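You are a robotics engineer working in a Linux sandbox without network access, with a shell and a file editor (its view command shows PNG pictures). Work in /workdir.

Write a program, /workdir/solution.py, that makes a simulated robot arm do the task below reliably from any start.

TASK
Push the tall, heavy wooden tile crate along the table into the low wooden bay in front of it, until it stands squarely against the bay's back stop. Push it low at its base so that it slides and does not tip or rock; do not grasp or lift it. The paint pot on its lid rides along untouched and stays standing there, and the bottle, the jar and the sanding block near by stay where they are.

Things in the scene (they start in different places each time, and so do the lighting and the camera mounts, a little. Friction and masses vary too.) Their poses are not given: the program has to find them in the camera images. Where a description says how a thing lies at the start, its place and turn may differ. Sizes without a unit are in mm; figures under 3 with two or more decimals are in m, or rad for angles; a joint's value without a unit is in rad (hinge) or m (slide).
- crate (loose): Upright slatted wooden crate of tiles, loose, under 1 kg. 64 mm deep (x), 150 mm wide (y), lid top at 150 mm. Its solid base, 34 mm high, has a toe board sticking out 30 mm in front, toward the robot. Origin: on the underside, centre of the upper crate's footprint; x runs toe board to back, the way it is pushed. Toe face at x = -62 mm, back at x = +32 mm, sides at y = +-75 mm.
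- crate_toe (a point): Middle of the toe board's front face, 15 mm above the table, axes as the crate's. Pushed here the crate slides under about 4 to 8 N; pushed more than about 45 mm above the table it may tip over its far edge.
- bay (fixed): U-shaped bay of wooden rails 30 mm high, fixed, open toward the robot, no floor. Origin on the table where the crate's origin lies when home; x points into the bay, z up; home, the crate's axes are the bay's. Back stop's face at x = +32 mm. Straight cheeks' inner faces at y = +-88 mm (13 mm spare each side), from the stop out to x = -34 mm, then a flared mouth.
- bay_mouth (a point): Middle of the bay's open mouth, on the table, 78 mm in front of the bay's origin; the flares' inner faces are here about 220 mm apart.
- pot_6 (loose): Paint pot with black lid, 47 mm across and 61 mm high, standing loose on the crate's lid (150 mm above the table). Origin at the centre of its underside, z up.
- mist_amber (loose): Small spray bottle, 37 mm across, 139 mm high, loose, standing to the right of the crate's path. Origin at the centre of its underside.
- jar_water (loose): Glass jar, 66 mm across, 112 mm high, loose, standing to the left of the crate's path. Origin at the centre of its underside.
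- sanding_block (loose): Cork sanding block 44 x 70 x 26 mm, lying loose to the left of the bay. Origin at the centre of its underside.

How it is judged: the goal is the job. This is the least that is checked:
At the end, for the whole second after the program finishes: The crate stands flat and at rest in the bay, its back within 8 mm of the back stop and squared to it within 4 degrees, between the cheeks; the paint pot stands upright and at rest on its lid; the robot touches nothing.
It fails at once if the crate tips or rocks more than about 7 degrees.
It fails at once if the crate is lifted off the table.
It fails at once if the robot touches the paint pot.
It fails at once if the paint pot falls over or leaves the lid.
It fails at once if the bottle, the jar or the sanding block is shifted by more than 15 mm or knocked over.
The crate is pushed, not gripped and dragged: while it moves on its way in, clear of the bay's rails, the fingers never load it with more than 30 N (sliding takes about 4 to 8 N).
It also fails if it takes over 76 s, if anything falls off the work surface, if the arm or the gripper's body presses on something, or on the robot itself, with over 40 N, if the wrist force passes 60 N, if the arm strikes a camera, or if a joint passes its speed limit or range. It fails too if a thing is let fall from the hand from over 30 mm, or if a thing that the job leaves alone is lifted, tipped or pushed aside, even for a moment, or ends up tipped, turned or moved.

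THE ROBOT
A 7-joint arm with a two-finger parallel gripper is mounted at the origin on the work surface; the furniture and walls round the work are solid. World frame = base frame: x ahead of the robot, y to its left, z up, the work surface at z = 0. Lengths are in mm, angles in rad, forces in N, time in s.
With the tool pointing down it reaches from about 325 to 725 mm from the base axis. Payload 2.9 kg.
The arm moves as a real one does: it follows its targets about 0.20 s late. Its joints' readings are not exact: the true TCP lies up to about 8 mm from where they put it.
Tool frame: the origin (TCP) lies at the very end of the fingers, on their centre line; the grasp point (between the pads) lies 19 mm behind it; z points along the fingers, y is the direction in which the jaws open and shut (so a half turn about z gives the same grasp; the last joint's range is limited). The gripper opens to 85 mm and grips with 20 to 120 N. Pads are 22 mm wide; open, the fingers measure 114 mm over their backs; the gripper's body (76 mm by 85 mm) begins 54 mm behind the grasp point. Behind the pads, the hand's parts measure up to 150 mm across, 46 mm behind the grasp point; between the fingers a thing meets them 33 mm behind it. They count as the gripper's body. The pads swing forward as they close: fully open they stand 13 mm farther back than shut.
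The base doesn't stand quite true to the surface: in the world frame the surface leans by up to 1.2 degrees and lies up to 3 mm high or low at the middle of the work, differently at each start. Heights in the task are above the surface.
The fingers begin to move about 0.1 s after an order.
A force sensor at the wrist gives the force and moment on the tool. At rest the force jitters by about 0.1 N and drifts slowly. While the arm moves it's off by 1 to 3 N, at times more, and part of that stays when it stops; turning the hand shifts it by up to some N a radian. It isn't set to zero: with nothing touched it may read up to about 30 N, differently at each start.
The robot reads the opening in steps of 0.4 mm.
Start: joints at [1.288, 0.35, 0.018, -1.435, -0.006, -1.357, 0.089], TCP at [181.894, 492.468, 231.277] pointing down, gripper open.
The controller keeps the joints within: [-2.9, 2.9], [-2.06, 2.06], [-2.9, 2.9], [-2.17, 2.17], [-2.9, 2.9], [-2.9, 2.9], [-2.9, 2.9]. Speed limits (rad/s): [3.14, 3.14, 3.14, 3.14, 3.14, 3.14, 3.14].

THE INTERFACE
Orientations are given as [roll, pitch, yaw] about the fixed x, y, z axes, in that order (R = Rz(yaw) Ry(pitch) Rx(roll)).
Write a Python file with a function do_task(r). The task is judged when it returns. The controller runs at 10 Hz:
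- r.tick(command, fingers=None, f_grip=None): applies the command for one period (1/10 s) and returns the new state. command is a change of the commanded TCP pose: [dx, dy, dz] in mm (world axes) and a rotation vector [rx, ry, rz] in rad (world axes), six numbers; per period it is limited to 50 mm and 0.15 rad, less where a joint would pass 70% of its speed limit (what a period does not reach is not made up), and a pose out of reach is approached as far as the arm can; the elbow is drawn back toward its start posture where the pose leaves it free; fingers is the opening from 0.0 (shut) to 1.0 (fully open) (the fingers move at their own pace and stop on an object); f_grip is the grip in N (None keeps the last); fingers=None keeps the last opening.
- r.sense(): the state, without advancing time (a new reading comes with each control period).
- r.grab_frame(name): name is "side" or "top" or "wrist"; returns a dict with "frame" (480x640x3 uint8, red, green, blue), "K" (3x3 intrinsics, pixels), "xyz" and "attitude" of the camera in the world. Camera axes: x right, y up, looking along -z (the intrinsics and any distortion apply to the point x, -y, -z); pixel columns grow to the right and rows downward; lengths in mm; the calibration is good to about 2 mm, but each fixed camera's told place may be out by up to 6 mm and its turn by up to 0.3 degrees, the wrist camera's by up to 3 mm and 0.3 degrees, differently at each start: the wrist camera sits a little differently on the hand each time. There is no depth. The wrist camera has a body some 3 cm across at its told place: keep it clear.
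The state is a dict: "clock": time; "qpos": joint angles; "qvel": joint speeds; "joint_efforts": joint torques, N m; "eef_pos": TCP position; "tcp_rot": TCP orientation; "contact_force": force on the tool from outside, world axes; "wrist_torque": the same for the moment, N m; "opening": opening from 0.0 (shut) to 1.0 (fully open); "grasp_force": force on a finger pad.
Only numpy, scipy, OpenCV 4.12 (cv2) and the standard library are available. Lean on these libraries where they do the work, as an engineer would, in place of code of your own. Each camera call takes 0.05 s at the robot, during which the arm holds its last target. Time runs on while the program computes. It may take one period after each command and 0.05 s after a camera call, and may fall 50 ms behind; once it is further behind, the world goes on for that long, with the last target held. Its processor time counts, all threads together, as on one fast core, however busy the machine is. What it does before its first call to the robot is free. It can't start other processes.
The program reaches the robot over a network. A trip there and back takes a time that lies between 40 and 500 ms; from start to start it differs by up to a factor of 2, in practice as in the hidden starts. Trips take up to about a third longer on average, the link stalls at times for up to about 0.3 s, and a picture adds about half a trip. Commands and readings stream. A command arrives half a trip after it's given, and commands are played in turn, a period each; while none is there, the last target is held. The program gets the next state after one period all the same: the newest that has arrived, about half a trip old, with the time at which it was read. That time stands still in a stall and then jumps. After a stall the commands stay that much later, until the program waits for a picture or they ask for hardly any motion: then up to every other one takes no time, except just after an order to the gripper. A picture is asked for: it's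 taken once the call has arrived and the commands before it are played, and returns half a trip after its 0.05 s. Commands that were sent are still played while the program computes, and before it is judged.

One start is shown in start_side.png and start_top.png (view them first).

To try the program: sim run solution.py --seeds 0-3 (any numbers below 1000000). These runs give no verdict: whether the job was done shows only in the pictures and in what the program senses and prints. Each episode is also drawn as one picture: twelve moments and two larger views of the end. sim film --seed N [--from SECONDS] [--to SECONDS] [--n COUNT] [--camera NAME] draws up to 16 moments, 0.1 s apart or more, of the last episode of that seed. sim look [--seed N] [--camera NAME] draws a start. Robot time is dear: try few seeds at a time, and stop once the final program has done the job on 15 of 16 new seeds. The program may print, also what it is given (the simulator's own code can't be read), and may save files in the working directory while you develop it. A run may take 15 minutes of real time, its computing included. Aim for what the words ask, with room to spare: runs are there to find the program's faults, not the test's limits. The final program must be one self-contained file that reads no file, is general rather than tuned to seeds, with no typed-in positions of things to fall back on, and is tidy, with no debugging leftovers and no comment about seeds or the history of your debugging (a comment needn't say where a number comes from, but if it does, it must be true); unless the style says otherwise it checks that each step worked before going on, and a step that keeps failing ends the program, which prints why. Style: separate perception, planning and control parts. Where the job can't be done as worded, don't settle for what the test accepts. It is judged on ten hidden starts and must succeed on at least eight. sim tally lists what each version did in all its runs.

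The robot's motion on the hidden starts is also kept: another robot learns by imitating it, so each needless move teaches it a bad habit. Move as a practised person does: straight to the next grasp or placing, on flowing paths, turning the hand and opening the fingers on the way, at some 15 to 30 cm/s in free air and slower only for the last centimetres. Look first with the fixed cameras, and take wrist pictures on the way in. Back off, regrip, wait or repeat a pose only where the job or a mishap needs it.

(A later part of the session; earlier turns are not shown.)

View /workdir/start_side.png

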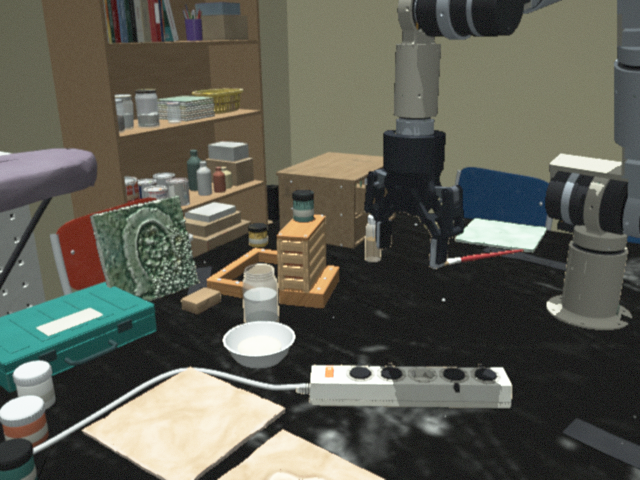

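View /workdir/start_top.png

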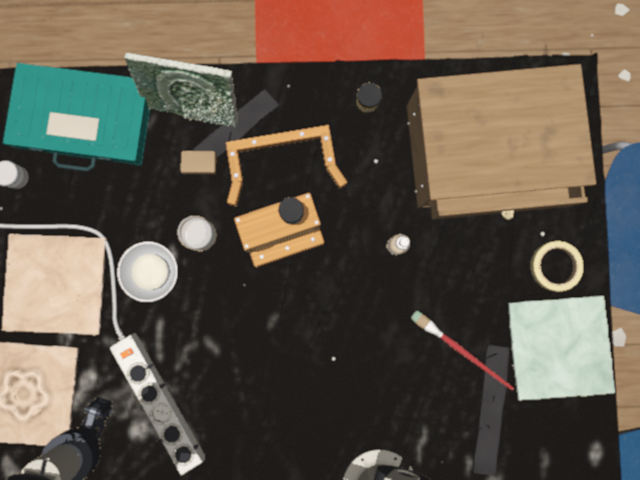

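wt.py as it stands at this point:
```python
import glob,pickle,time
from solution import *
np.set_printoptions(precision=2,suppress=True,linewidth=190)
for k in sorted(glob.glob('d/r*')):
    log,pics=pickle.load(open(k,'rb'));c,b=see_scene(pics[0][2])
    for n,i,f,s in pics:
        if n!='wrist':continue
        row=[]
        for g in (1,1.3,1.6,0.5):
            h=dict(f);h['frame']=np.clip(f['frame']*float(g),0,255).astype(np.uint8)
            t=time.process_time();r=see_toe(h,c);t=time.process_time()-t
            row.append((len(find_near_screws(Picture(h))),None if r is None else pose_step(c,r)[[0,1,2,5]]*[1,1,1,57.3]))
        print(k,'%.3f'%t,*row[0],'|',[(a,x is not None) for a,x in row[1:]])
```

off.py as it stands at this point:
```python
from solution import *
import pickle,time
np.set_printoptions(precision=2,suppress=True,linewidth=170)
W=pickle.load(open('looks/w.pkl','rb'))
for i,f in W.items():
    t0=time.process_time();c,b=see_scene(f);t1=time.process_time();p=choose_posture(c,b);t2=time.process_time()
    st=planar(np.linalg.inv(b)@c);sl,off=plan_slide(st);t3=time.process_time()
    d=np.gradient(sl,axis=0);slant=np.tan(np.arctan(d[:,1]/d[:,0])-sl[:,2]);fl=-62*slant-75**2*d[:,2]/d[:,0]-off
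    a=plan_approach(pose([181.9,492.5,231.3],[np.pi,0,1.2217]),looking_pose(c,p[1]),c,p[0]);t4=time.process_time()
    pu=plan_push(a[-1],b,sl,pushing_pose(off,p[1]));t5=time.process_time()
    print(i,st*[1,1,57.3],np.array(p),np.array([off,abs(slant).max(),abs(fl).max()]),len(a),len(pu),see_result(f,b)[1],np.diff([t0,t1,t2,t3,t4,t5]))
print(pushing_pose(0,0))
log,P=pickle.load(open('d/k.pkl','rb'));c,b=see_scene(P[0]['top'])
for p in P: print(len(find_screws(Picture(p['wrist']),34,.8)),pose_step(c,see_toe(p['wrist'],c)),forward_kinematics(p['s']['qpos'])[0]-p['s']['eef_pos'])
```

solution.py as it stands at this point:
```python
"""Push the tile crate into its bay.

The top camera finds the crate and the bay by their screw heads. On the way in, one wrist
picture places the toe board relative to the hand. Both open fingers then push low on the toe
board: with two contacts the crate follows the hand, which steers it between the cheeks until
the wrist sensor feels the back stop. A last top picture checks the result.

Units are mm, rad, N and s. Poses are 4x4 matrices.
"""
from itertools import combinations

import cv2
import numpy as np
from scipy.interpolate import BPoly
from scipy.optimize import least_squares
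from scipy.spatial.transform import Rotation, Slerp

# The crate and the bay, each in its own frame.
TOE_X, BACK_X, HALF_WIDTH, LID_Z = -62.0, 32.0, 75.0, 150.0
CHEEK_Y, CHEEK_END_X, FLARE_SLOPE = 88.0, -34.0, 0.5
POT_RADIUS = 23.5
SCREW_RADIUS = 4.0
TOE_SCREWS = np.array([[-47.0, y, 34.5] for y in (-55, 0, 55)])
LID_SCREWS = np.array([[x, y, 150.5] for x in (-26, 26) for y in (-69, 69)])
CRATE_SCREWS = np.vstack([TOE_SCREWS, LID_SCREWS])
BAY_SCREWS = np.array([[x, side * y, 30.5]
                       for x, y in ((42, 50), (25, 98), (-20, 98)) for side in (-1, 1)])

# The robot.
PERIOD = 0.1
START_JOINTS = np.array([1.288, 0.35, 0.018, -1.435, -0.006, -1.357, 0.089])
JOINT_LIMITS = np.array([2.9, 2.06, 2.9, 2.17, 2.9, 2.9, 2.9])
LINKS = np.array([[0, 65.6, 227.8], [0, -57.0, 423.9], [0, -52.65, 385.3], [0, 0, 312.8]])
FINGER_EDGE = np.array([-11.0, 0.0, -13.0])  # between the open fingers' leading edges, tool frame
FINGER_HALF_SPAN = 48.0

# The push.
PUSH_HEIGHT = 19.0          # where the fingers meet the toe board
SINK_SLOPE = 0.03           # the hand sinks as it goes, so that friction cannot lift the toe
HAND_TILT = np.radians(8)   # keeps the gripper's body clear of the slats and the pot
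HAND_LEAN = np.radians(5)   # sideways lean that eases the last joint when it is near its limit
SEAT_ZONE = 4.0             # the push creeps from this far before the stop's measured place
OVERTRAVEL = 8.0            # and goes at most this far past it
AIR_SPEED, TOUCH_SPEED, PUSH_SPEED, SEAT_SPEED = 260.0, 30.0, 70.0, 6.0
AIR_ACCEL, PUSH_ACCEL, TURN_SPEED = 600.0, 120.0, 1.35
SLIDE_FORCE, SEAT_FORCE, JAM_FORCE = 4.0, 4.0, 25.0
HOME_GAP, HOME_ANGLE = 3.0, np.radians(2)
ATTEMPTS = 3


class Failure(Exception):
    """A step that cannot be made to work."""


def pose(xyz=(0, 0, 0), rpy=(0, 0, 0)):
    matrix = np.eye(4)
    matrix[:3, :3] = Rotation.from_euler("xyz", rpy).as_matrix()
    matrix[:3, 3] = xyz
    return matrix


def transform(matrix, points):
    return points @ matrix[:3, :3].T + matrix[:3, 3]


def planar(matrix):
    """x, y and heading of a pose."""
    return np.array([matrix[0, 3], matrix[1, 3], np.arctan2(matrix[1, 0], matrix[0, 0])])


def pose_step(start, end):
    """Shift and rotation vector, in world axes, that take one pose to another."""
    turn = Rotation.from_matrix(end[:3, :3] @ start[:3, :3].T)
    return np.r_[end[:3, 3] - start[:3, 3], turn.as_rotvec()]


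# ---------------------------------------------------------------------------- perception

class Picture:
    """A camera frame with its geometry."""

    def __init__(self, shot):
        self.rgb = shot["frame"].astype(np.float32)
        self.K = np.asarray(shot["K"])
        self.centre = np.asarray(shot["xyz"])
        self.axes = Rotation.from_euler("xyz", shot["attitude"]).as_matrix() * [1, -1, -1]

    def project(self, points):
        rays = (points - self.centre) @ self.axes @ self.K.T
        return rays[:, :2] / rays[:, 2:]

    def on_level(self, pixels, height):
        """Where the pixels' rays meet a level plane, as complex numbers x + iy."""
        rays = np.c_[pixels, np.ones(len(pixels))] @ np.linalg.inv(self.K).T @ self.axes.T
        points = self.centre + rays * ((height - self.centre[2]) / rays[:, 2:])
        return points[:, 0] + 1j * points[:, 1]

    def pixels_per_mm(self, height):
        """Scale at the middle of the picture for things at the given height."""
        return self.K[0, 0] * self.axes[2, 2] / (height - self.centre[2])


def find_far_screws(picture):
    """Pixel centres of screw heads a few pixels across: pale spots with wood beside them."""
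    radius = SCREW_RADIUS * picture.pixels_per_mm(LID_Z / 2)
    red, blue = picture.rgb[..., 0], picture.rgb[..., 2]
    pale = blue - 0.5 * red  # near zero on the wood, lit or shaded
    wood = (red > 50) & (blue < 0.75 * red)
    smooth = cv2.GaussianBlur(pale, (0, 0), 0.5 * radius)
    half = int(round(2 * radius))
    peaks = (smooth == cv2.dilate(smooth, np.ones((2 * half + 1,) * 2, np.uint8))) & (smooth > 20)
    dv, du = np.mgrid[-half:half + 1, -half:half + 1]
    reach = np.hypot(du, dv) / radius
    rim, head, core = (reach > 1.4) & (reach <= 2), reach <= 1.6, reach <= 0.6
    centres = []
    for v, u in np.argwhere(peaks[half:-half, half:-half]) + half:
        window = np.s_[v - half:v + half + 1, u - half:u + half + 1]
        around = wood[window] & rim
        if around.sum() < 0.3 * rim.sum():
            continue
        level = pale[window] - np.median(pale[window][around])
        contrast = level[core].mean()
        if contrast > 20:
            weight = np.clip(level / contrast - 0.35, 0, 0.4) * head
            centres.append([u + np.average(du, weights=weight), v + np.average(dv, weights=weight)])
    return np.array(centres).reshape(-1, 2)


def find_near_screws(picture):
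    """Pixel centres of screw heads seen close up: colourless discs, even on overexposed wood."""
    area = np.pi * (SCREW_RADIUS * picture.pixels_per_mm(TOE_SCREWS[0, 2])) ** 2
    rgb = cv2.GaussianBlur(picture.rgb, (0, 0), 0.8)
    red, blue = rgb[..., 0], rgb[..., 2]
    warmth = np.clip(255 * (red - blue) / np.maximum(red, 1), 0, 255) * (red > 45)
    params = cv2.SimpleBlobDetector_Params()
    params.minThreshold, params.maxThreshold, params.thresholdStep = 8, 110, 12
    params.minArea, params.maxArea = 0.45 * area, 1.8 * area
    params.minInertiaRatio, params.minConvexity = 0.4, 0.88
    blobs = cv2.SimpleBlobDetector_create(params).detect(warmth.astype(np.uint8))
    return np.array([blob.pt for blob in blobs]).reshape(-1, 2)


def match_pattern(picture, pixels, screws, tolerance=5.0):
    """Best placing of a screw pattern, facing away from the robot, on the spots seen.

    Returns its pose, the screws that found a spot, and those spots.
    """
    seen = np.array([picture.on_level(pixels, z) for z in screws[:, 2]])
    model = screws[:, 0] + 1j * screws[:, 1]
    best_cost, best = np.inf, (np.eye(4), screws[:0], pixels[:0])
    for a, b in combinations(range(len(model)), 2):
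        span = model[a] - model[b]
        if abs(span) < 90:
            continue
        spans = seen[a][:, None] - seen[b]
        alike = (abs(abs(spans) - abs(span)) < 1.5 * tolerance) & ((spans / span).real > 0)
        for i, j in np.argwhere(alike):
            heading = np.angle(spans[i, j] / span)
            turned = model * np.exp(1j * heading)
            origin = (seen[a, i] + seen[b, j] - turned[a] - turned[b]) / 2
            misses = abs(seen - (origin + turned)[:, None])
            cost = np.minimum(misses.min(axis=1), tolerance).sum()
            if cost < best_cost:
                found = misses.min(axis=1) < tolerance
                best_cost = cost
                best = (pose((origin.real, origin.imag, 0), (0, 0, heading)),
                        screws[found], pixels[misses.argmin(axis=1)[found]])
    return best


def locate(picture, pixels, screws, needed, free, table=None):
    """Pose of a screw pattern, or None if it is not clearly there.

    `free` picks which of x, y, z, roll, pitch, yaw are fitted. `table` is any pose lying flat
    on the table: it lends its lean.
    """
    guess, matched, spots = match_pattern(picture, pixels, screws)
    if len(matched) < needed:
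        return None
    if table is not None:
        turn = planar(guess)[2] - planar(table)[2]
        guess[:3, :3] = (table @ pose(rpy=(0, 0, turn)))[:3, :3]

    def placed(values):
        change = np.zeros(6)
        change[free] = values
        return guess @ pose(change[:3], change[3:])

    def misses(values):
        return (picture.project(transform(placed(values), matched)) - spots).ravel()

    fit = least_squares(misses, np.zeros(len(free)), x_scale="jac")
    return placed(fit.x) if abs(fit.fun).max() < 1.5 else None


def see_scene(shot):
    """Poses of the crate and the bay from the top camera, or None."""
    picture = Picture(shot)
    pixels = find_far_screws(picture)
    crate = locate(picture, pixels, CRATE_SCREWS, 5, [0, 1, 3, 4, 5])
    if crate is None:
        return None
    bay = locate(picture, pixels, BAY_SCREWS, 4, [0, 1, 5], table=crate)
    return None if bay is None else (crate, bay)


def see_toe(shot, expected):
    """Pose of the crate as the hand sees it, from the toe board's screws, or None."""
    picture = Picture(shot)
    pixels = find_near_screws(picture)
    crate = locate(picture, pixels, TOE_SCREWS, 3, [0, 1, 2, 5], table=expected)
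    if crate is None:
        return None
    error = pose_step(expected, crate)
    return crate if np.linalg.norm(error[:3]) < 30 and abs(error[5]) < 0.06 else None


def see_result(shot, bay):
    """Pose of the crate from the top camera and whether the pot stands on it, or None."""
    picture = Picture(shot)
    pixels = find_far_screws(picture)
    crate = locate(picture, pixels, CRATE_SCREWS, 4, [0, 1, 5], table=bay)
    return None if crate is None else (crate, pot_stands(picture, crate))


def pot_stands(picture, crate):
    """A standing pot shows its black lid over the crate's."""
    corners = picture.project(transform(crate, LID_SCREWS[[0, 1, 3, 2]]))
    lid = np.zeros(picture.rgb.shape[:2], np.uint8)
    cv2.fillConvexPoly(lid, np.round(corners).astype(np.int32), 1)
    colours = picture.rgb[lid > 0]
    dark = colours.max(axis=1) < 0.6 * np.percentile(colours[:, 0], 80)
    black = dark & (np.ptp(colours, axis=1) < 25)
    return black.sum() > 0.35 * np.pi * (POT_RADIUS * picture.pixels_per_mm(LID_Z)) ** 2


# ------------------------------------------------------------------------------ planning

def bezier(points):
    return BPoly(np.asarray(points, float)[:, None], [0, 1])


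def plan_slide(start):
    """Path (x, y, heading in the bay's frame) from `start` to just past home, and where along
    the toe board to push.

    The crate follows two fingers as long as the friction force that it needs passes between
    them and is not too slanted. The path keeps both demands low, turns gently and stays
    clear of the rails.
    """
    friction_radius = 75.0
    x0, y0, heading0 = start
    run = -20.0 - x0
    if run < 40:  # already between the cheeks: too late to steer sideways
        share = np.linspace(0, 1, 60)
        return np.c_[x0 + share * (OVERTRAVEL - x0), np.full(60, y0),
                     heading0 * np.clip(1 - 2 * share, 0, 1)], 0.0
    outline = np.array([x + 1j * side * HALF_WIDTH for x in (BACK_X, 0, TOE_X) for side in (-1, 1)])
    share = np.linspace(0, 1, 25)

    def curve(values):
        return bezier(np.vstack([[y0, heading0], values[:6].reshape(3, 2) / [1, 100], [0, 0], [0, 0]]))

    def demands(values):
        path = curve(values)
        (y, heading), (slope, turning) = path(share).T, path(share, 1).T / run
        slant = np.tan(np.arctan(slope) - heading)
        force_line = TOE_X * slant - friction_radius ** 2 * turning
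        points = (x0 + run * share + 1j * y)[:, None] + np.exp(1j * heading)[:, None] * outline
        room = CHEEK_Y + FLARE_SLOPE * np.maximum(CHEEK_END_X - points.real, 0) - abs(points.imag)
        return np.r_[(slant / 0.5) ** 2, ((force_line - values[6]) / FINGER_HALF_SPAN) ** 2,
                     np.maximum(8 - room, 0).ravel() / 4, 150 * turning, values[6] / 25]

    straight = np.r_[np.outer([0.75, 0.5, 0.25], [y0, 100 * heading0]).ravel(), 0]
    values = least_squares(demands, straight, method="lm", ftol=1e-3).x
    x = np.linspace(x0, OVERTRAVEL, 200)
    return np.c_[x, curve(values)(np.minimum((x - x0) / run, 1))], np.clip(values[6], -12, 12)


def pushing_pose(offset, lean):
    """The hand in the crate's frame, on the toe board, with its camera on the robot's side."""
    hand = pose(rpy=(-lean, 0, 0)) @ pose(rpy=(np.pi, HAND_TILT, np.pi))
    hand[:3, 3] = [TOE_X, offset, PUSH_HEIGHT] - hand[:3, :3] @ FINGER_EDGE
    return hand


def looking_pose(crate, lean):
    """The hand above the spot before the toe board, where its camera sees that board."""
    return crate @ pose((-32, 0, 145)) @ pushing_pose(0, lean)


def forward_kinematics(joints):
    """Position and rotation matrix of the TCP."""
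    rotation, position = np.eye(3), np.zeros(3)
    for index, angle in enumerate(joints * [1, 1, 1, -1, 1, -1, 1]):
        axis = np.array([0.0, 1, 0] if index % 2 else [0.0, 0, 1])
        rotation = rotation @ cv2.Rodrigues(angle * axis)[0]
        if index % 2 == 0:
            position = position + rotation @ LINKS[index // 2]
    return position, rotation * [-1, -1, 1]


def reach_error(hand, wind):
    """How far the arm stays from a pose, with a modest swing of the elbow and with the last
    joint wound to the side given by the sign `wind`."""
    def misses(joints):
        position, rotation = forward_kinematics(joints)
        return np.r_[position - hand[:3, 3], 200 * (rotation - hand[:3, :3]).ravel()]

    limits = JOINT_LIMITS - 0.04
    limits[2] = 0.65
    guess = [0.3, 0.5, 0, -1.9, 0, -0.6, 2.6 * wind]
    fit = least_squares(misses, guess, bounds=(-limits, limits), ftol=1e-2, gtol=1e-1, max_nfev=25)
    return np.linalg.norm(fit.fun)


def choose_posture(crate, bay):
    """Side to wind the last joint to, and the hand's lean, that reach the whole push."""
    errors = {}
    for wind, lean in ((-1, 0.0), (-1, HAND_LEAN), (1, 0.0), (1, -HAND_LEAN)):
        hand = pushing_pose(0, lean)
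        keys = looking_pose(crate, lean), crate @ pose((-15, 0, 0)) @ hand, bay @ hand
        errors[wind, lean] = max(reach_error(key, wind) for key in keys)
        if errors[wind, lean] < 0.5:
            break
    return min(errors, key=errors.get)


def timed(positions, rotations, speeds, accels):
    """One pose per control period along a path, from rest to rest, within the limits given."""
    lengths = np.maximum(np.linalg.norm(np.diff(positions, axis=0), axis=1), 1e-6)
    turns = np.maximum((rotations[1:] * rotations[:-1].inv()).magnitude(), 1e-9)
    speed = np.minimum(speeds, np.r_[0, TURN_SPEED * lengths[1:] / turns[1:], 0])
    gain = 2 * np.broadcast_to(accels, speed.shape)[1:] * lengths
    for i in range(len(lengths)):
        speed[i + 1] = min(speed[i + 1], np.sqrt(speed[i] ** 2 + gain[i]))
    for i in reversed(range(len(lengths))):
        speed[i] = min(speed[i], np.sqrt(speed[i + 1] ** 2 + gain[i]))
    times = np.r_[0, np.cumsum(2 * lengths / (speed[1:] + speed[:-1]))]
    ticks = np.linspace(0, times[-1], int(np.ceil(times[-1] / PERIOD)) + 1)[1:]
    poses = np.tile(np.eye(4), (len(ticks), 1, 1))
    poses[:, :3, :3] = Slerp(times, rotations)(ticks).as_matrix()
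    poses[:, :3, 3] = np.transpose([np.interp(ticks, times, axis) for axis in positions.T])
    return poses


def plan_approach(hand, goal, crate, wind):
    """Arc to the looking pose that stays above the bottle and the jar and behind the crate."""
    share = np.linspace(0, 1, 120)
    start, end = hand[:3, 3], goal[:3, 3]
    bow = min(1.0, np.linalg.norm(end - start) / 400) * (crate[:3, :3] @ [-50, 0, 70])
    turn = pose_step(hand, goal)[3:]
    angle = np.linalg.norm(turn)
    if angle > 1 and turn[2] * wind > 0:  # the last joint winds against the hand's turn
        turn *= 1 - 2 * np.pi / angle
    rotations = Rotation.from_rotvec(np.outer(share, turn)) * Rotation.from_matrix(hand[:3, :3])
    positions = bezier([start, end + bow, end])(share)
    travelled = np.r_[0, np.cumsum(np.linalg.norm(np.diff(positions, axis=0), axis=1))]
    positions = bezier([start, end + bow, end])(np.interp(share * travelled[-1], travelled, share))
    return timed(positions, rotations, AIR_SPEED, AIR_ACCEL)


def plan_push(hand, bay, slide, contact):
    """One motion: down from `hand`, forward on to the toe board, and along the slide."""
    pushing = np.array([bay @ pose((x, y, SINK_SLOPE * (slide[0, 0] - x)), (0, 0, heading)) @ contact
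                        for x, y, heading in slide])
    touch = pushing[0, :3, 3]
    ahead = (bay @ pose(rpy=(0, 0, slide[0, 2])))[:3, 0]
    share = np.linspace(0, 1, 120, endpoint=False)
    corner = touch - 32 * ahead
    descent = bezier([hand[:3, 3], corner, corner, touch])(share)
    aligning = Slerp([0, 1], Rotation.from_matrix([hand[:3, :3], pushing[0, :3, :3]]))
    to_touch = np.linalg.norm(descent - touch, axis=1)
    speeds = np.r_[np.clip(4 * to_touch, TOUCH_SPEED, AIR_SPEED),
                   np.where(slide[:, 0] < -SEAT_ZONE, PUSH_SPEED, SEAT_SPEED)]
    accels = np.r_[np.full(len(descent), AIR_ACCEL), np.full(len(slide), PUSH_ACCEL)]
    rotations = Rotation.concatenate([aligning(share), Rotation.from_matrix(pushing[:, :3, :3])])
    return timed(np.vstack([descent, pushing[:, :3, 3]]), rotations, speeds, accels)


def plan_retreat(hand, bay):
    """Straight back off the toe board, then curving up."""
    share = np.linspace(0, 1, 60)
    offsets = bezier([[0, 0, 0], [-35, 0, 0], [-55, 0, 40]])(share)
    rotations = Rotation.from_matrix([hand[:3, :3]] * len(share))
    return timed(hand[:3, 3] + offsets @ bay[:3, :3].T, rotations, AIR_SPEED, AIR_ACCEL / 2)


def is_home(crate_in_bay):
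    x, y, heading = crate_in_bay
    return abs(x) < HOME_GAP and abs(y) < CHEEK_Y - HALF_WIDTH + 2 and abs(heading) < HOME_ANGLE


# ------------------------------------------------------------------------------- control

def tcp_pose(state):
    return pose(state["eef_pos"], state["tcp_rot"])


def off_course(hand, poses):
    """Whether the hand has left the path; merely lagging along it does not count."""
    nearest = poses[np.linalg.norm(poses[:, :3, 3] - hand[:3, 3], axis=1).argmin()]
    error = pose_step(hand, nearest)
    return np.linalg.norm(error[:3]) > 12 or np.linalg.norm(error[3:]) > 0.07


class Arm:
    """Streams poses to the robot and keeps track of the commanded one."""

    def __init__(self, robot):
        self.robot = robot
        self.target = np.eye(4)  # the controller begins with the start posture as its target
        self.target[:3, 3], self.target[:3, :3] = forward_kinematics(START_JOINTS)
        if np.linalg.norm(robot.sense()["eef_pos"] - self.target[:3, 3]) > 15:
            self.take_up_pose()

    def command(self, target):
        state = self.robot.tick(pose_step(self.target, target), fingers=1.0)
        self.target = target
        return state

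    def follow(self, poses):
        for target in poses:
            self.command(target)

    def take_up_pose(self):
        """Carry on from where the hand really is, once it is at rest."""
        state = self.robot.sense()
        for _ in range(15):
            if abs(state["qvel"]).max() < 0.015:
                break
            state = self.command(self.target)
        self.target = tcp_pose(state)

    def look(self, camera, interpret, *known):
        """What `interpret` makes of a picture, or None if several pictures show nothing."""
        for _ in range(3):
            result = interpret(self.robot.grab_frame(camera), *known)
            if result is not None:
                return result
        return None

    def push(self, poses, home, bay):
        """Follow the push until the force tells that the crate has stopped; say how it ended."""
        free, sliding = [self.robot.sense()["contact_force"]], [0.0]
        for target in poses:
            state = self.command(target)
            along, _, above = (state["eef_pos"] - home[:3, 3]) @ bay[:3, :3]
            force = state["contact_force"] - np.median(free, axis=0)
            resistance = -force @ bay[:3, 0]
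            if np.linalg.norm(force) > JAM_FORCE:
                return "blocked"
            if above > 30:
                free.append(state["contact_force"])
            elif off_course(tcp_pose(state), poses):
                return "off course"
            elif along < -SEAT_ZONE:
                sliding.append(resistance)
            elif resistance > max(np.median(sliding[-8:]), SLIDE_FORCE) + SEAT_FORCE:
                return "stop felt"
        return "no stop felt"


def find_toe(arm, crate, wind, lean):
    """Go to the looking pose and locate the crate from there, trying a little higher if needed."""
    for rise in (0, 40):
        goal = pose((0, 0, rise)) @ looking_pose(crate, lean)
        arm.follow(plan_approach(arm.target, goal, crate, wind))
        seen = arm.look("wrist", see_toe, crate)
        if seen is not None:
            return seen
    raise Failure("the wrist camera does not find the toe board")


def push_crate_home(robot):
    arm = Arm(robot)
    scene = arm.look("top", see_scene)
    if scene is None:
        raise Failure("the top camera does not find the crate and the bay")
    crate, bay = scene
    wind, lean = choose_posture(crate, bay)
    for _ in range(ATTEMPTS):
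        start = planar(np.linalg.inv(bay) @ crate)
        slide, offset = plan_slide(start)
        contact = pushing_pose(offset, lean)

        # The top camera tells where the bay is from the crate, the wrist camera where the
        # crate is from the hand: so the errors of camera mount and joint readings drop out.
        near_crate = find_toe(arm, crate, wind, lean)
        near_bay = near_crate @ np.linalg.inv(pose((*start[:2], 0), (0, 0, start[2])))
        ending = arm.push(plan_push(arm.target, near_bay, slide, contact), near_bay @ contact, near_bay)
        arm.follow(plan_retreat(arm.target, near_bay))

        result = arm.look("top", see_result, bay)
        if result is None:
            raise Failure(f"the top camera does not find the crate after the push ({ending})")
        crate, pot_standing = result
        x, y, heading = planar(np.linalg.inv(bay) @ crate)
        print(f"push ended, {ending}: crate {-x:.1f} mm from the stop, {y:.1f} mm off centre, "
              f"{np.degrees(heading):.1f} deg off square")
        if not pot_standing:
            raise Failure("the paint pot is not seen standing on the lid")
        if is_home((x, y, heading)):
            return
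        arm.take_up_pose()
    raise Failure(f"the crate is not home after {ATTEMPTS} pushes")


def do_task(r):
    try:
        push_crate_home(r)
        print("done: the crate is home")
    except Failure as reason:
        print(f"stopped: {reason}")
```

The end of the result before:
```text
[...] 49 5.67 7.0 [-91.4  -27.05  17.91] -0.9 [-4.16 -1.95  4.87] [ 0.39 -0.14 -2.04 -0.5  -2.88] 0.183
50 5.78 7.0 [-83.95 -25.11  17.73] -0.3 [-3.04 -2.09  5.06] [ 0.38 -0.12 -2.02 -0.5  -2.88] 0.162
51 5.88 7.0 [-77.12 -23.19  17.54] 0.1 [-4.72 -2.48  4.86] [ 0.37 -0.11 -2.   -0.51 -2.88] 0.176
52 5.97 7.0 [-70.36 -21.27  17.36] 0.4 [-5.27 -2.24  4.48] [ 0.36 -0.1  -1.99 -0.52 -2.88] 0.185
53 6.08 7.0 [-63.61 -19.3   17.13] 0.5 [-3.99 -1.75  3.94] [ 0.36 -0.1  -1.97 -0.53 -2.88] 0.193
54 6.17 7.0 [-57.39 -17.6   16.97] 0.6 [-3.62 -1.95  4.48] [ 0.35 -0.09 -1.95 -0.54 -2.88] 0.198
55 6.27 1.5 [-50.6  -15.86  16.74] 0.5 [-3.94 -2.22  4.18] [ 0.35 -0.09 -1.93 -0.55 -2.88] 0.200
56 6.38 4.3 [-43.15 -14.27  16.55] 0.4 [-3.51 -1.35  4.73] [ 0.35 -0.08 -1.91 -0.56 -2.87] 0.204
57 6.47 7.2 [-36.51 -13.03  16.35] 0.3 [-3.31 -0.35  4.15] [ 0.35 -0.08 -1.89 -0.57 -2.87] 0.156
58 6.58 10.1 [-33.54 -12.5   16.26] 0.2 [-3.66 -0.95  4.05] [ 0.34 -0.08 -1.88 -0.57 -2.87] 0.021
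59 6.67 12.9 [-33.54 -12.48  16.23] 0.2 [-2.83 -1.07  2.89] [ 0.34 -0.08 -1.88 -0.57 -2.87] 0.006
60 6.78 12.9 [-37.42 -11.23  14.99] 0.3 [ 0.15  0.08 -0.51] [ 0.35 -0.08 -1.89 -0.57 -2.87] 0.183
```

```bash
cd /workdir; sed -i 's/params.thresholdStep = 8, 110, 12/params.thresholdStep = 3, 100, 6/' solution.py; python3 wt.py; python3 off.py | awk '{print $NF, $0}' | cut -c1-130 | head -32 | grep -c True; awk 'length>101' solution.py; sed -n '205,460p' solution.py
```

```text
d/r36556.pkl 0.016 3 [-11.34  -4.47  -3.68  -0.43] | [(4, True), (3, True), (4, True)]
d/r36556.pkl 0.016 2 None | [(2, False), (0, False), (2, False)]
d/r36556.pkl 0.014 2 None | [(2, False), (2, False), (2, False)]
d/r36556.pkl 0.018 3 None | [(2, False), (2, False), (3, False)]
d/r36556.pkl 0.015 5 None | [(4, False), (2, False), (4, False)]
d/r40420.pkl 0.017 3 [-4.22 -6.99 -4.05 -0.22] | [(3, True), (0, False), (3, True)]
d/r40684.pkl 0.018 3 [  5.95 -10.47  -4.02   0.1 ] | [(3, True), (1, False), (3, True)]
d/r41239.pkl 0.016 3 [ 0.46 -1.25 -2.71 -0.36] | [(3, True), (0, False), (3, True)]
d/r41254.pkl 0.017 4 [-1.81  2.04 -0.46 -0.57] | [(3, True), (3, True), (4, True)]
d/r43735.pkl 0.019 4 [-0.63 -3.03 -5.87  0.01] | [(4, True), (0, False), (4, True)]
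32
        return bezier(np.vstack([[y0, heading0], values[:6].reshape(3, 2) / [1, 100], [0, 0], [0, 0]]))
        ending = arm.push(plan_push(arm.target, near_bay, slide, contact), near_bay @ contact, near_bay)


def see_toe(shot, expected):
    """Pose of the crate as the hand sees it, from the toe board's screws, or None."""
    picture = Picture(shot)
    pixels = find_near_screws(picture)
    crate = locate(picture, pixels, TOE_SCREWS, 3, [0, 1, 2, 5], table=expected)
    if crate is None:
        return None
    error = pose_step(expected, crate)
    return crate if np.linalg.norm(error[:3]) < 30 and abs(error[5]) < 0.06 else None


def see_result(shot, bay):
    """Pose of the crate from the top camera and whether the pot stands on it, or None."""
    picture = Picture(shot)
    pixels = find_far_screws(picture)
    crate = locate(picture, pixels, CRATE_SCREWS, 4, [0, 1, 5], table=bay)
    return None if crate is None else (crate, pot_stands(picture, crate))


def pot_stands(picture, crate):
    """A standing pot shows its black lid over the crate's."""
    corners = picture.project(transform(crate, LID_SCREWS[[0, 1, 3, 2]]))
    lid = np.zeros(picture.rgb.shape[:2], np.uint8)
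    cv2.fillConvexPoly(lid, np.round(corners).astype(np.int32), 1)
    colours = picture.rgb[lid > 0]
    dark = colours.max(axis=1) < 0.6 * np.percentile(colours[:, 0], 80)
    black = dark & (np.ptp(colours, axis=1) < 25)
    return black.sum() > 0.35 * np.pi * (POT_RADIUS * picture.pixels_per_mm(LID_Z)) ** 2


# ------------------------------------------------------------------------------ planning

def bezier(points):
    return BPoly(np.asarray(points, float)[:, None], [0, 1])


def plan_slide(start):
    """Path (x, y, heading in the bay's frame) from `start` to just past home, and where along
    the toe board to push.

    The crate follows two fingers as long as the friction force that it needs passes between
    them and is not too slanted. The path keeps both demands low, turns gently and stays
    clear of the rails.
    """
    friction_radius = 75.0
    x0, y0, heading0 = start
    run = -20.0 - x0
    if run < 40:  # already between the cheeks: too late to steer sideways
        share = np.linspace(0, 1, 60)
        return np.c_[x0 + share * (OVERTRAVEL - x0), np.full(60, y0),
                     heading0 * np.clip(1 - 2 * share, 0, 1)], 0.0
    outline = np.array([x + 1j * side * HALF_WIDTH for x in (BACK_X, 0, TOE_X) for side in (-1, 1)])
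    share = np.linspace(0, 1, 25)

    def curve(values):
        return bezier(np.vstack([[y0, heading0], values[:6].reshape(3, 2) / [1, 100], [0, 0], [0, 0]]))

    def demands(values):
        path = curve(values)
        (y, heading), (slope, turning) = path(share).T, path(share, 1).T / run
        slant = np.tan(np.arctan(slope) - heading)
        force_line = TOE_X * slant - friction_radius ** 2 * turning
        points = (x0 + run * share + 1j * y)[:, None] + np.exp(1j * heading)[:, None] * outline
        room = CHEEK_Y + FLARE_SLOPE * np.maximum(CHEEK_END_X - points.real, 0) - abs(points.imag)
        return np.r_[(slant / 0.5) ** 2, ((force_line - values[6]) / FINGER_HALF_SPAN) ** 2,
                     np.maximum(8 - room, 0).ravel() / 4, 150 * turning, values[6] / 25]

    straight = np.r_[np.outer([0.75, 0.5, 0.25], [y0, 100 * heading0]).ravel(), 0]
    values = least_squares(demands, straight, method="lm", ftol=1e-3).x
    x = np.linspace(x0, OVERTRAVEL, 200)
    return np.c_[x, curve(values)(np.minimum((x - x0) / run, 1))], np.clip(values[6], -12, 12)


def pushing_pose(offset, lean):
    """The hand in the crate's frame, on the toe board, with its camera on the robot's side."""
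    hand = pose(rpy=(-lean, 0, 0)) @ pose(rpy=(np.pi, HAND_TILT, np.pi))
    hand[:3, 3] = [TOE_X, offset, PUSH_HEIGHT] - hand[:3, :3] @ FINGER_EDGE
    return hand


def looking_pose(crate, lean):
    """The hand above the spot before the toe board, where its camera sees that board."""
    return crate @ pose((-32, 0, 145)) @ pushing_pose(0, lean)


def forward_kinematics(joints):
    """Position and rotation matrix of the TCP."""
    rotation, position = np.eye(3), np.zeros(3)
    for index, angle in enumerate(joints * [1, 1, 1, -1, 1, -1, 1]):
        axis = np.array([0.0, 1, 0] if index % 2 else [0.0, 0, 1])
        rotation = rotation @ cv2.Rodrigues(angle * axis)[0]
        if index % 2 == 0:
            position = position + rotation @ LINKS[index // 2]
    return position, rotation * [-1, -1, 1]


def reach_error(hand, wind):
    """How far the arm stays from a pose, with a modest swing of the elbow and with the last
    joint wound to the side given by the sign `wind`."""
    def misses(joints):
        position, rotation = forward_kinematics(joints)
        return np.r_[position - hand[:3, 3], 200 * (rotation - hand[:3, :3]).ravel()]

    limits = JOINT_LIMITS - 0.04
    limits[2] = 0.65
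    guess = [0.3, 0.5, 0, -1.9, 0, -0.6, 2.6 * wind]
    fit = least_squares(misses, guess, bounds=(-limits, limits), ftol=1e-2, gtol=1e-1, max_nfev=25)
    return np.linalg.norm(fit.fun)


def choose_posture(crate, bay):
    """Side to wind the last joint to, and the hand's lean, that reach the whole push."""
    errors = {}
    for wind, lean in ((-1, 0.0), (-1, HAND_LEAN), (1, 0.0), (1, -HAND_LEAN)):
        hand = pushing_pose(0, lean)
        keys = looking_pose(crate, lean), crate @ pose((-15, 0, 0)) @ hand, bay @ hand
        errors[wind, lean] = max(reach_error(key, wind) for key in keys)
        if errors[wind, lean] < 0.5:
            break
    return min(errors, key=errors.get)


def timed(positions, rotations, speeds, accels):
    """One pose per control period along a path, from rest to rest, within the limits given."""
    lengths = np.maximum(np.linalg.norm(np.diff(positions, axis=0), axis=1), 1e-6)
    turns = np.maximum((rotations[1:] * rotations[:-1].inv()).magnitude(), 1e-9)
    speed = np.minimum(speeds, np.r_[0, TURN_SPEED * lengths[1:] / turns[1:], 0])
    gain = 2 * np.broadcast_to(accels, speed.shape)[1:] * lengths
    for i in range(len(lengths)):
        speed[i + 1] = min(speed[i + 1], np.sqrt(speed[i] ** 2 + gain[i]))
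    for i in reversed(range(len(lengths))):
        speed[i] = min(speed[i], np.sqrt(speed[i + 1] ** 2 + gain[i]))
    times = np.r_[0, np.cumsum(2 * lengths / (speed[1:] + speed[:-1]))]
    ticks = np.linspace(0, times[-1], int(np.ceil(times[-1] / PERIOD)) + 1)[1:]
    poses = np.tile(np.eye(4), (len(ticks), 1, 1))
    poses[:, :3, :3] = Slerp(times, rotations)(ticks).as_matrix()
    poses[:, :3, 3] = np.transpose([np.interp(ticks, times, axis) for axis in positions.T])
    return poses


def plan_approach(hand, goal, crate, wind):
    """Arc to the looking pose that stays above the bottle and the jar and behind the crate."""
    share = np.linspace(0, 1, 120)
    start, end = hand[:3, 3], goal[:3, 3]
    bow = min(1.0, np.linalg.norm(end - start) / 400) * (crate[:3, :3] @ [-50, 0, 70])
    turn = pose_step(hand, goal)[3:]
    angle = np.linalg.norm(turn)
    if angle > 1 and turn[2] * wind > 0:  # the last joint winds against the hand's turn
        turn *= 1 - 2 * np.pi / angle
    rotations = Rotation.from_rotvec(np.outer(share, turn)) * Rotation.from_matrix(hand[:3, :3])
    positions = bezier([start, end + bow, end])(share)
    travelled = np.r_[0, np.cumsum(np.linalg.norm(np.diff(positions, axis=0), axis=1))]
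    positions = bezier([start, end + bow, end])(np.interp(share * travelled[-1], travelled, share))
    return timed(positions, rotations, AIR_SPEED, AIR_ACCEL)


def plan_push(hand, bay, slide, contact):
    """One motion: down from `hand`, forward on to the toe board, and along the slide."""
    pushing = np.array([bay @ pose((x, y, SINK_SLOPE * (slide[0, 0] - x)), (0, 0, heading)) @ contact
                        for x, y, heading in slide])
    touch = pushing[0, :3, 3]
    ahead = (bay @ pose(rpy=(0, 0, slide[0, 2])))[:3, 0]
    share = np.linspace(0, 1, 120, endpoint=False)
    corner = touch - 32 * ahead
    descent = bezier([hand[:3, 3], corner, corner, touch])(share)
    aligning = Slerp([0, 1], Rotation.from_matrix([hand[:3, :3], pushing[0, :3, :3]]))
    to_touch = np.linalg.norm(descent - touch, axis=1)
    speeds = np.r_[np.clip(4 * to_touch, TOUCH_SPEED, AIR_SPEED),
                   np.where(slide[:, 0] < -SEAT_ZONE, PUSH_SPEED, SEAT_SPEED)]
    accels = np.r_[np.full(len(descent), AIR_ACCEL), np.full(len(slide), PUSH_ACCEL)]
    rotations = Rotation.concatenate([aligning(share), Rotation.from_matrix(pushing[:, :3, :3])])
    return timed(np.vstack([descent, pushing[:, :3, 3]]), rotations, speeds, accels)


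def plan_retreat(hand, bay):
    """Straight back off the toe board, then curving up."""
    share = np.linspace(0, 1, 60)
    offsets = bezier([[0, 0, 0], [-35, 0, 0], [-55, 0, 40]])(share)
    rotations = Rotation.from_matrix([hand[:3, :3]] * len(share))
    return timed(hand[:3, 3] + offsets @ bay[:3, :3].T, rotations, AIR_SPEED, AIR_ACCEL / 2)


def is_home(crate_in_bay):
    x, y, heading = crate_in_bay
    return abs(x) < HOME_GAP and abs(y) < CHEEK_Y - HALF_WIDTH + 2 and abs(heading) < HOME_ANGLE


# ------------------------------------------------------------------------------- control

def tcp_pose(state):
    return pose(state["eef_pos"], state["tcp_rot"])


def off_course(hand, poses):
    """Whether the hand has left the path; merely lagging along it does not count."""
    nearest = poses[np.linalg.norm(poses[:, :3, 3] - hand[:3, 3], axis=1).argmin()]
    error = pose_step(hand, nearest)
    return np.linalg.norm(error[:3]) > 12 or np.linalg.norm(error[3:]) > 0.07


class Arm:
    """Streams poses to the robot and keeps track of the commanded one."""

    def __init__(self, robot):
        self.robot = robot
        self.target = np.eye(4)  # the controller begins with the start posture as its target
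        self.target[:3, 3], self.target[:3, :3] = forward_kinematics(START_JOINTS)
        if np.linalg.norm(robot.sense()["eef_pos"] - self.target[:3, 3]) > 15:
            self.take_up_pose()

    def command(self, target):
        state = self.robot.tick(pose_step(self.target, target), fingers=1.0)
        self.target = target
        return state

    def follow(self, poses):
        for target in poses:
            self.command(target)

    def take_up_pose(self):
        """Carry on from where the hand really is, once it is at rest."""
        state = self.robot.sense()
        for _ in range(15):
            if abs(state["qvel"]).max() < 0.015:
                break
            state = self.command(self.target)
        self.target = tcp_pose(state)

    def look(self, camera, interpret, *known):
        """What `interpret` makes of a picture, or None if several pictures show nothing."""
        for _ in range(3):
            result = interpret(self.robot.grab_frame(camera), *known)
            if result is not None:
                return result
        return None

    def push(self, poses, home, bay):
        """Follow the push until the force tells that the crate has stopped; say how it ended."""
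        free, sliding = [self.robot.sense()["contact_force"]], [0.0]
        for target in poses:
            state = self.command(target)
            along, _, above = (state["eef_pos"] - home[:3, 3]) @ bay[:3, :3]
            force = state["contact_force"] - np.median(free, axis=0)
            resistance = -force @ bay[:3, 0]
            if np.linalg.norm(force) > JAM_FORCE:
                return "blocked"
            if above > 30:
                free.append(state["contact_force"])
            elif off_course(tcp_pose(state), poses):
                return "off course"
            elif along < -SEAT_ZONE:
                sliding.append(resistance)
            elif resistance > max(np.median(sliding[-8:]), SLIDE_FORCE) + SEAT_FORCE:
                return "stop felt"
Traceback (most recent call last):
  File "/workdir/off.py", line 14, in <module>
    for p in P: print(len(find_screws(Picture(p['wrist']),34,.8)),pose_step(c,see_toe(p['wrist'],c)),forward_kinematics(p['s']['qpos'])[0]-p['s']['eef_pos'])
                          ^^^^^^^^^^^
NameError: name 'find_screws' is not defined. Did you mean: 'find_far_screws'?
```

```bash
cd /workdir; python3 -c "
import pickle
from solution import *
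l,p=pickle.load(open('d/r36556.pkl','rb'));o=[]
for n,i,f,s in p:
  if n=='wrist':
    im=f['frame'].copy()
    for q in find_near_screws(Picture(f)): cv2.circle(im,tuple(np.round(q).astype(int)),16,(0,200,0),1)
    o.append(cv2.resize(im[180:380,140:500],None,fx=2.5,fy=2.5))
cv2.imwrite('m.png',np.vstack([np.hstack(o[:2]),np.hstack(o[3:5])])[...,::-1])"
```

View /workdir/m.png

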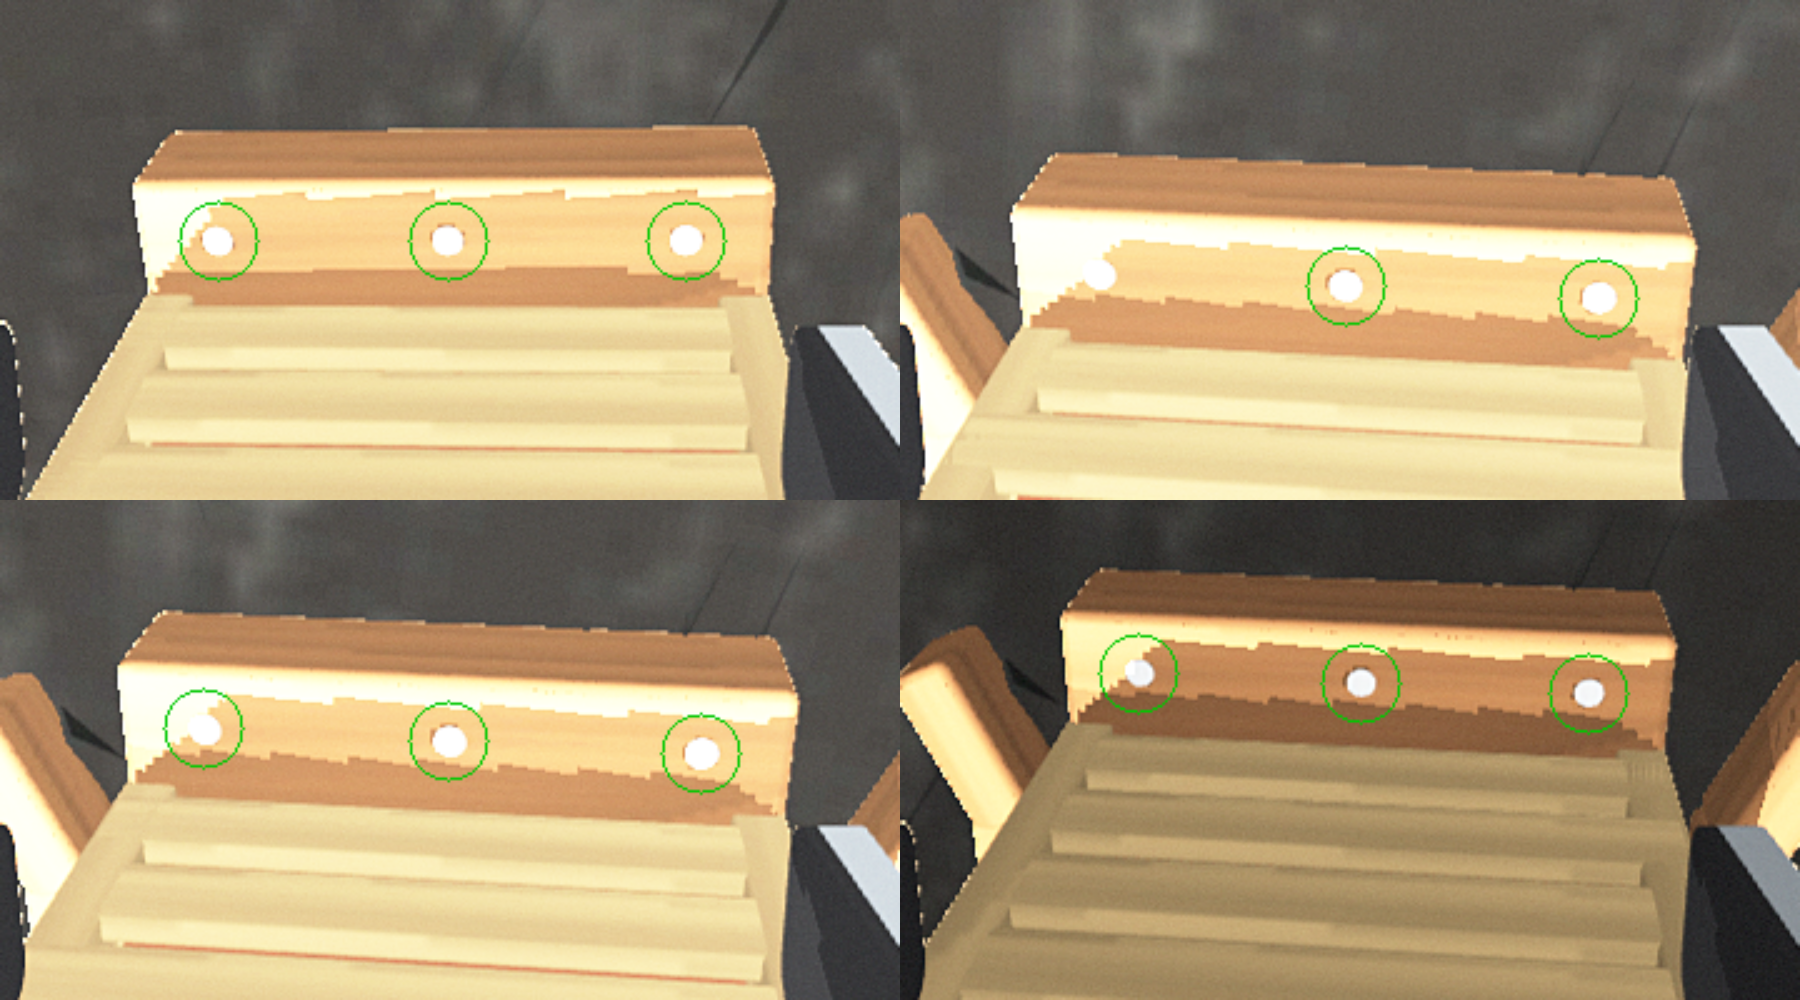

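```bash
cd /workdir; cp solution.py old.py; python3 - <<'E'
s=open('solution.py').read()
def rep(a,b):
    global s
    assert s.count(a)>=1,a
    s=s.replace(a,b)
a=s.index("def find_near_screws");b=s.index("def match_pattern");s=s[:a]+s[b:]
rep("find_far_screws","find_screws")
rep('"""Pixel centres of screw heads a few pixels across: pale spots with wood beside them."""','"""Pixel centres of screw heads: small pale spots with wood beside them."""')
a=s.index("def locate(");b=s.index("def see_scene")
s=s[:a]+'''def refine(guess, free, misses, **options):
    """Fit some of a pose's x, y, z, roll, pitch, yaw; returns the pose and the misses left."""
    def placed(values):
        change = np.zeros(6)
        change[free] = values
        return guess @ pose(change[:3], change[3:])

    fit = least_squares(lambda values: misses(placed(values)), np.zeros(len(free)),
                        x_scale=np.array([1, 1, 1, 0.01, 0.01, 0.01])[free] * 10, **options)
    return placed(fit.x), abs(fit.fun)


def locate(picture, screws, needed, table=None):
    """Pose of a screw pattern, or None if it is not clearly there.

    `table` is any pose lying flat on the table; without it the table's lean is fitted too.
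    """
    guess, matched, spots = match_pattern(picture, picture.screws, screws)
    if len(matched) < needed:
        return None
    if table is not None:
        turn = planar(guess)[2] - planar(table)[2]
        guess[:3, :3] = (table @ pose(rpy=(0, 0, turn)))[:3, :3]
    found, misses = refine(guess, [0, 1, 3, 4, 5] if table is None else [0, 1, 5],
                           lambda at: (picture.project(transform(at, matched)) - spots).ravel())
    return found if misses.max() < 1.5 else None


'''+s[b:]
rep("def locate(picture, screws, needed, table=None)","def locate(picture, pixels, screws, needed, table=None)")
rep("picture.screws","pixels")
rep("CRATE_SCREWS, 5, [0, 1, 3, 4, 5])","CRATE_SCREWS, needed=5)")
rep("BAY_SCREWS, 4, [0, 1, 5], table","BAY_SCREWS, needed=4, table")
rep("CRATE_SCREWS, 4, [0, 1, 5], table","CRATE_SCREWS, needed=4, table")
a=s.index("def see_toe");b=s.index("def see_result")
s=s[:a]+'''def see_toe(shot, expected):
    """Pose of the crate as the hand sees it, or None.

    This fits the toe board's outline against the table, as the wrist camera may overexpose
    the wood until the screws vanish.
    """
    picture = Picture(shot)
    red, blue = picture.rgb[..., 0], picture.rgb[..., 2]
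    wood = ((red - blue > 35) | (red > 240)).astype(np.uint8)
    wood = cv2.morphologyEx(wood, cv2.MORPH_OPEN, np.ones((3, 3), np.uint8))
    contours, _ = cv2.findContours(wood, cv2.RETR_EXTERNAL, cv2.CHAIN_APPROX_SIMPLE)
    if not contours:
        return None
    shape = cv2.drawContours(np.zeros_like(wood), [max(contours, key=cv2.contourArea)], 0, 1, -1)
    inside, outside = (cv2.distanceTransform(part, cv2.DIST_L2, cv2.DIST_MASK_PRECISE)
                       for part in (shape, 1 - shape))
    distance = cv2.GaussianBlur(outside - inside + shape - 0.5, (0, 0), 1.0)

    def misses(at):
        pixels = picture.project(transform(at, TOE_OUTLINE))
        return map_coordinates(distance, pixels.T[::-1], order=1, mode="nearest", output=float)

    crate, left = refine(expected, [0, 1, 2, 5], misses, loss="soft_l1", ftol=1e-4)
    error = pose_step(expected, crate)
    fits = np.mean(left < 2.5) > 0.8
    return crate if fits and np.linalg.norm(error[:3]) < 30 and abs(error[5]) < 0.06 else None


'''+s[b:]
rep("from scipy.optimize","from scipy.ndimage import map_coordinates\nfrom scipy.optimize")
rep('''
# The robot.''','''TOE_OUTLINE = np.array(  # the base's edges that stand against the table, seen from the robot's side
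    [[TOE_X, y, 0] for y in np.linspace(-65, 65, 14)]
    + [[TOE_X, y, z] for y in (-HALF_WIDTH, HALF_WIDTH) for z in np.linspace(6, 28, 5)]
    + [[x, y, 34] for y in (-HALF_WIDTH, HALF_WIDTH) for x in np.linspace(-57, -39, 5)])

# The robot.''')
rep("        return bezier(np.vstack([[y0, heading0], values[:6].reshape(3, 2) / [1, 100], [0, 0], [0, 0]]))","        middle = values[:6].reshape(3, 2) / [1, 100]\n        return bezier(np.vstack([[y0, heading0], middle, [0, 0], [0, 0]]))")
rep("        ending = arm.push(plan_push(arm.target, near_bay, slide, contact), near_bay @ contact, near_bay)","        poses = plan_push(arm.target, near_bay, slide, contact)\n        ending = arm.push(poses, near_bay @ contact, near_bay)")
open('solution.py','w').write(s)
E
cat > wt.py <<'E'
import glob,pickle,time,old
from solution import *
np.set_printoptions(precision=2,suppress=True,linewidth=190)
rng=np.random.default_rng(0)
for k in sorted(glob.glob('d/r*')):
    log,pics=pickle.load(open(k,'rb'));c,b=see_scene(pics[0][2])
    for j,(n,i,f,s) in enumerate(pics):
        if n=='top' and j:c=see_result(f,b)[0]
        if n!='wrist':continue
        ref=old.see_toe(f,c);t=time.process_time();r=see_toe(f,c);t=time.process_time()-t
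        d=lambda a,b:None if a is None or b is None else (np.r_[(np.linalg.inv(a)@b)[:3,3],pose_step(a,b)[5]*57.3])
        row=[]
        for g in (1.6,2.2,.6):
            h=dict(f);h['frame']=np.clip(f['frame']*float(g),0,255).astype(np.uint8);x=d(r,see_toe(h,c));row.append(None if x is None else abs(x).max().round(1))
        pert=[d(r,see_toe(f,r@pose(rng.uniform(-16,16,3),(0,0,rng.uniform(-.03,.03))))) for _ in range(20)] if r is not None else []
        print(k,'%.3f'%t,d(ref,r),d(c,r),*row,sum(p is not None and abs(p).max()<.5 for p in pert))
E
python3 wt.py
```

```text
d/r36556.pkl 0.016 [ 1.84 -0.26 -2.66 -0.1 ] [-9.47 -5.05 -6.04 -0.53] 0.4 0.5 None 20
d/r36556.pkl 0.011 None [-10.85  -4.43  -4.46  -0.65] 0.4 0.6 None 20
d/r36556.pkl 0.012 None [-10.99  -4.36  -4.41  -0.65] 0.2 0.3 None 18
d/r36556.pkl 0.011 [ 2.28 -0.15 -3.4  -0.01] [-10.99  -4.4   -4.52  -0.63] 0.6 0.7 None 20
d/r36556.pkl 0.011 [ 2.07 -0.08 -3.15  0.07] [-10.94  -4.05  -4.88  -0.44] 0.2 0.2 None 19
d/r40420.pkl 0.011 [ 1.5  -0.17 -1.75 -0.2 ] [-1.26 -7.92 -5.68 -0.42] 0.3 0.3 0.7 20
d/r40684.pkl 0.010 [ 1.19 -0.18 -1.31 -0.56] [  6.62 -10.91  -5.35  -0.46] 0.2 0.2 2.0 20
d/r41239.pkl 0.011 [ 2.11 -0.08 -2.2  -0.17] [ 2.31 -1.41 -4.9  -0.53] 0.5 7.1 0.5 20
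d/r41254.pkl 0.009 [ 2.38 -0.06 -2.7   0.01] [ 1.3   2.43 -3.11 -0.56] 0.5 0.6 0.2 20
d/r43735.pkl 0.011 [ 1.86 -0.25 -2.47 -0.2 ] [ 0.42 -2.95 -8.36 -0.2 ] 0.2 0.4 0.4 20
```

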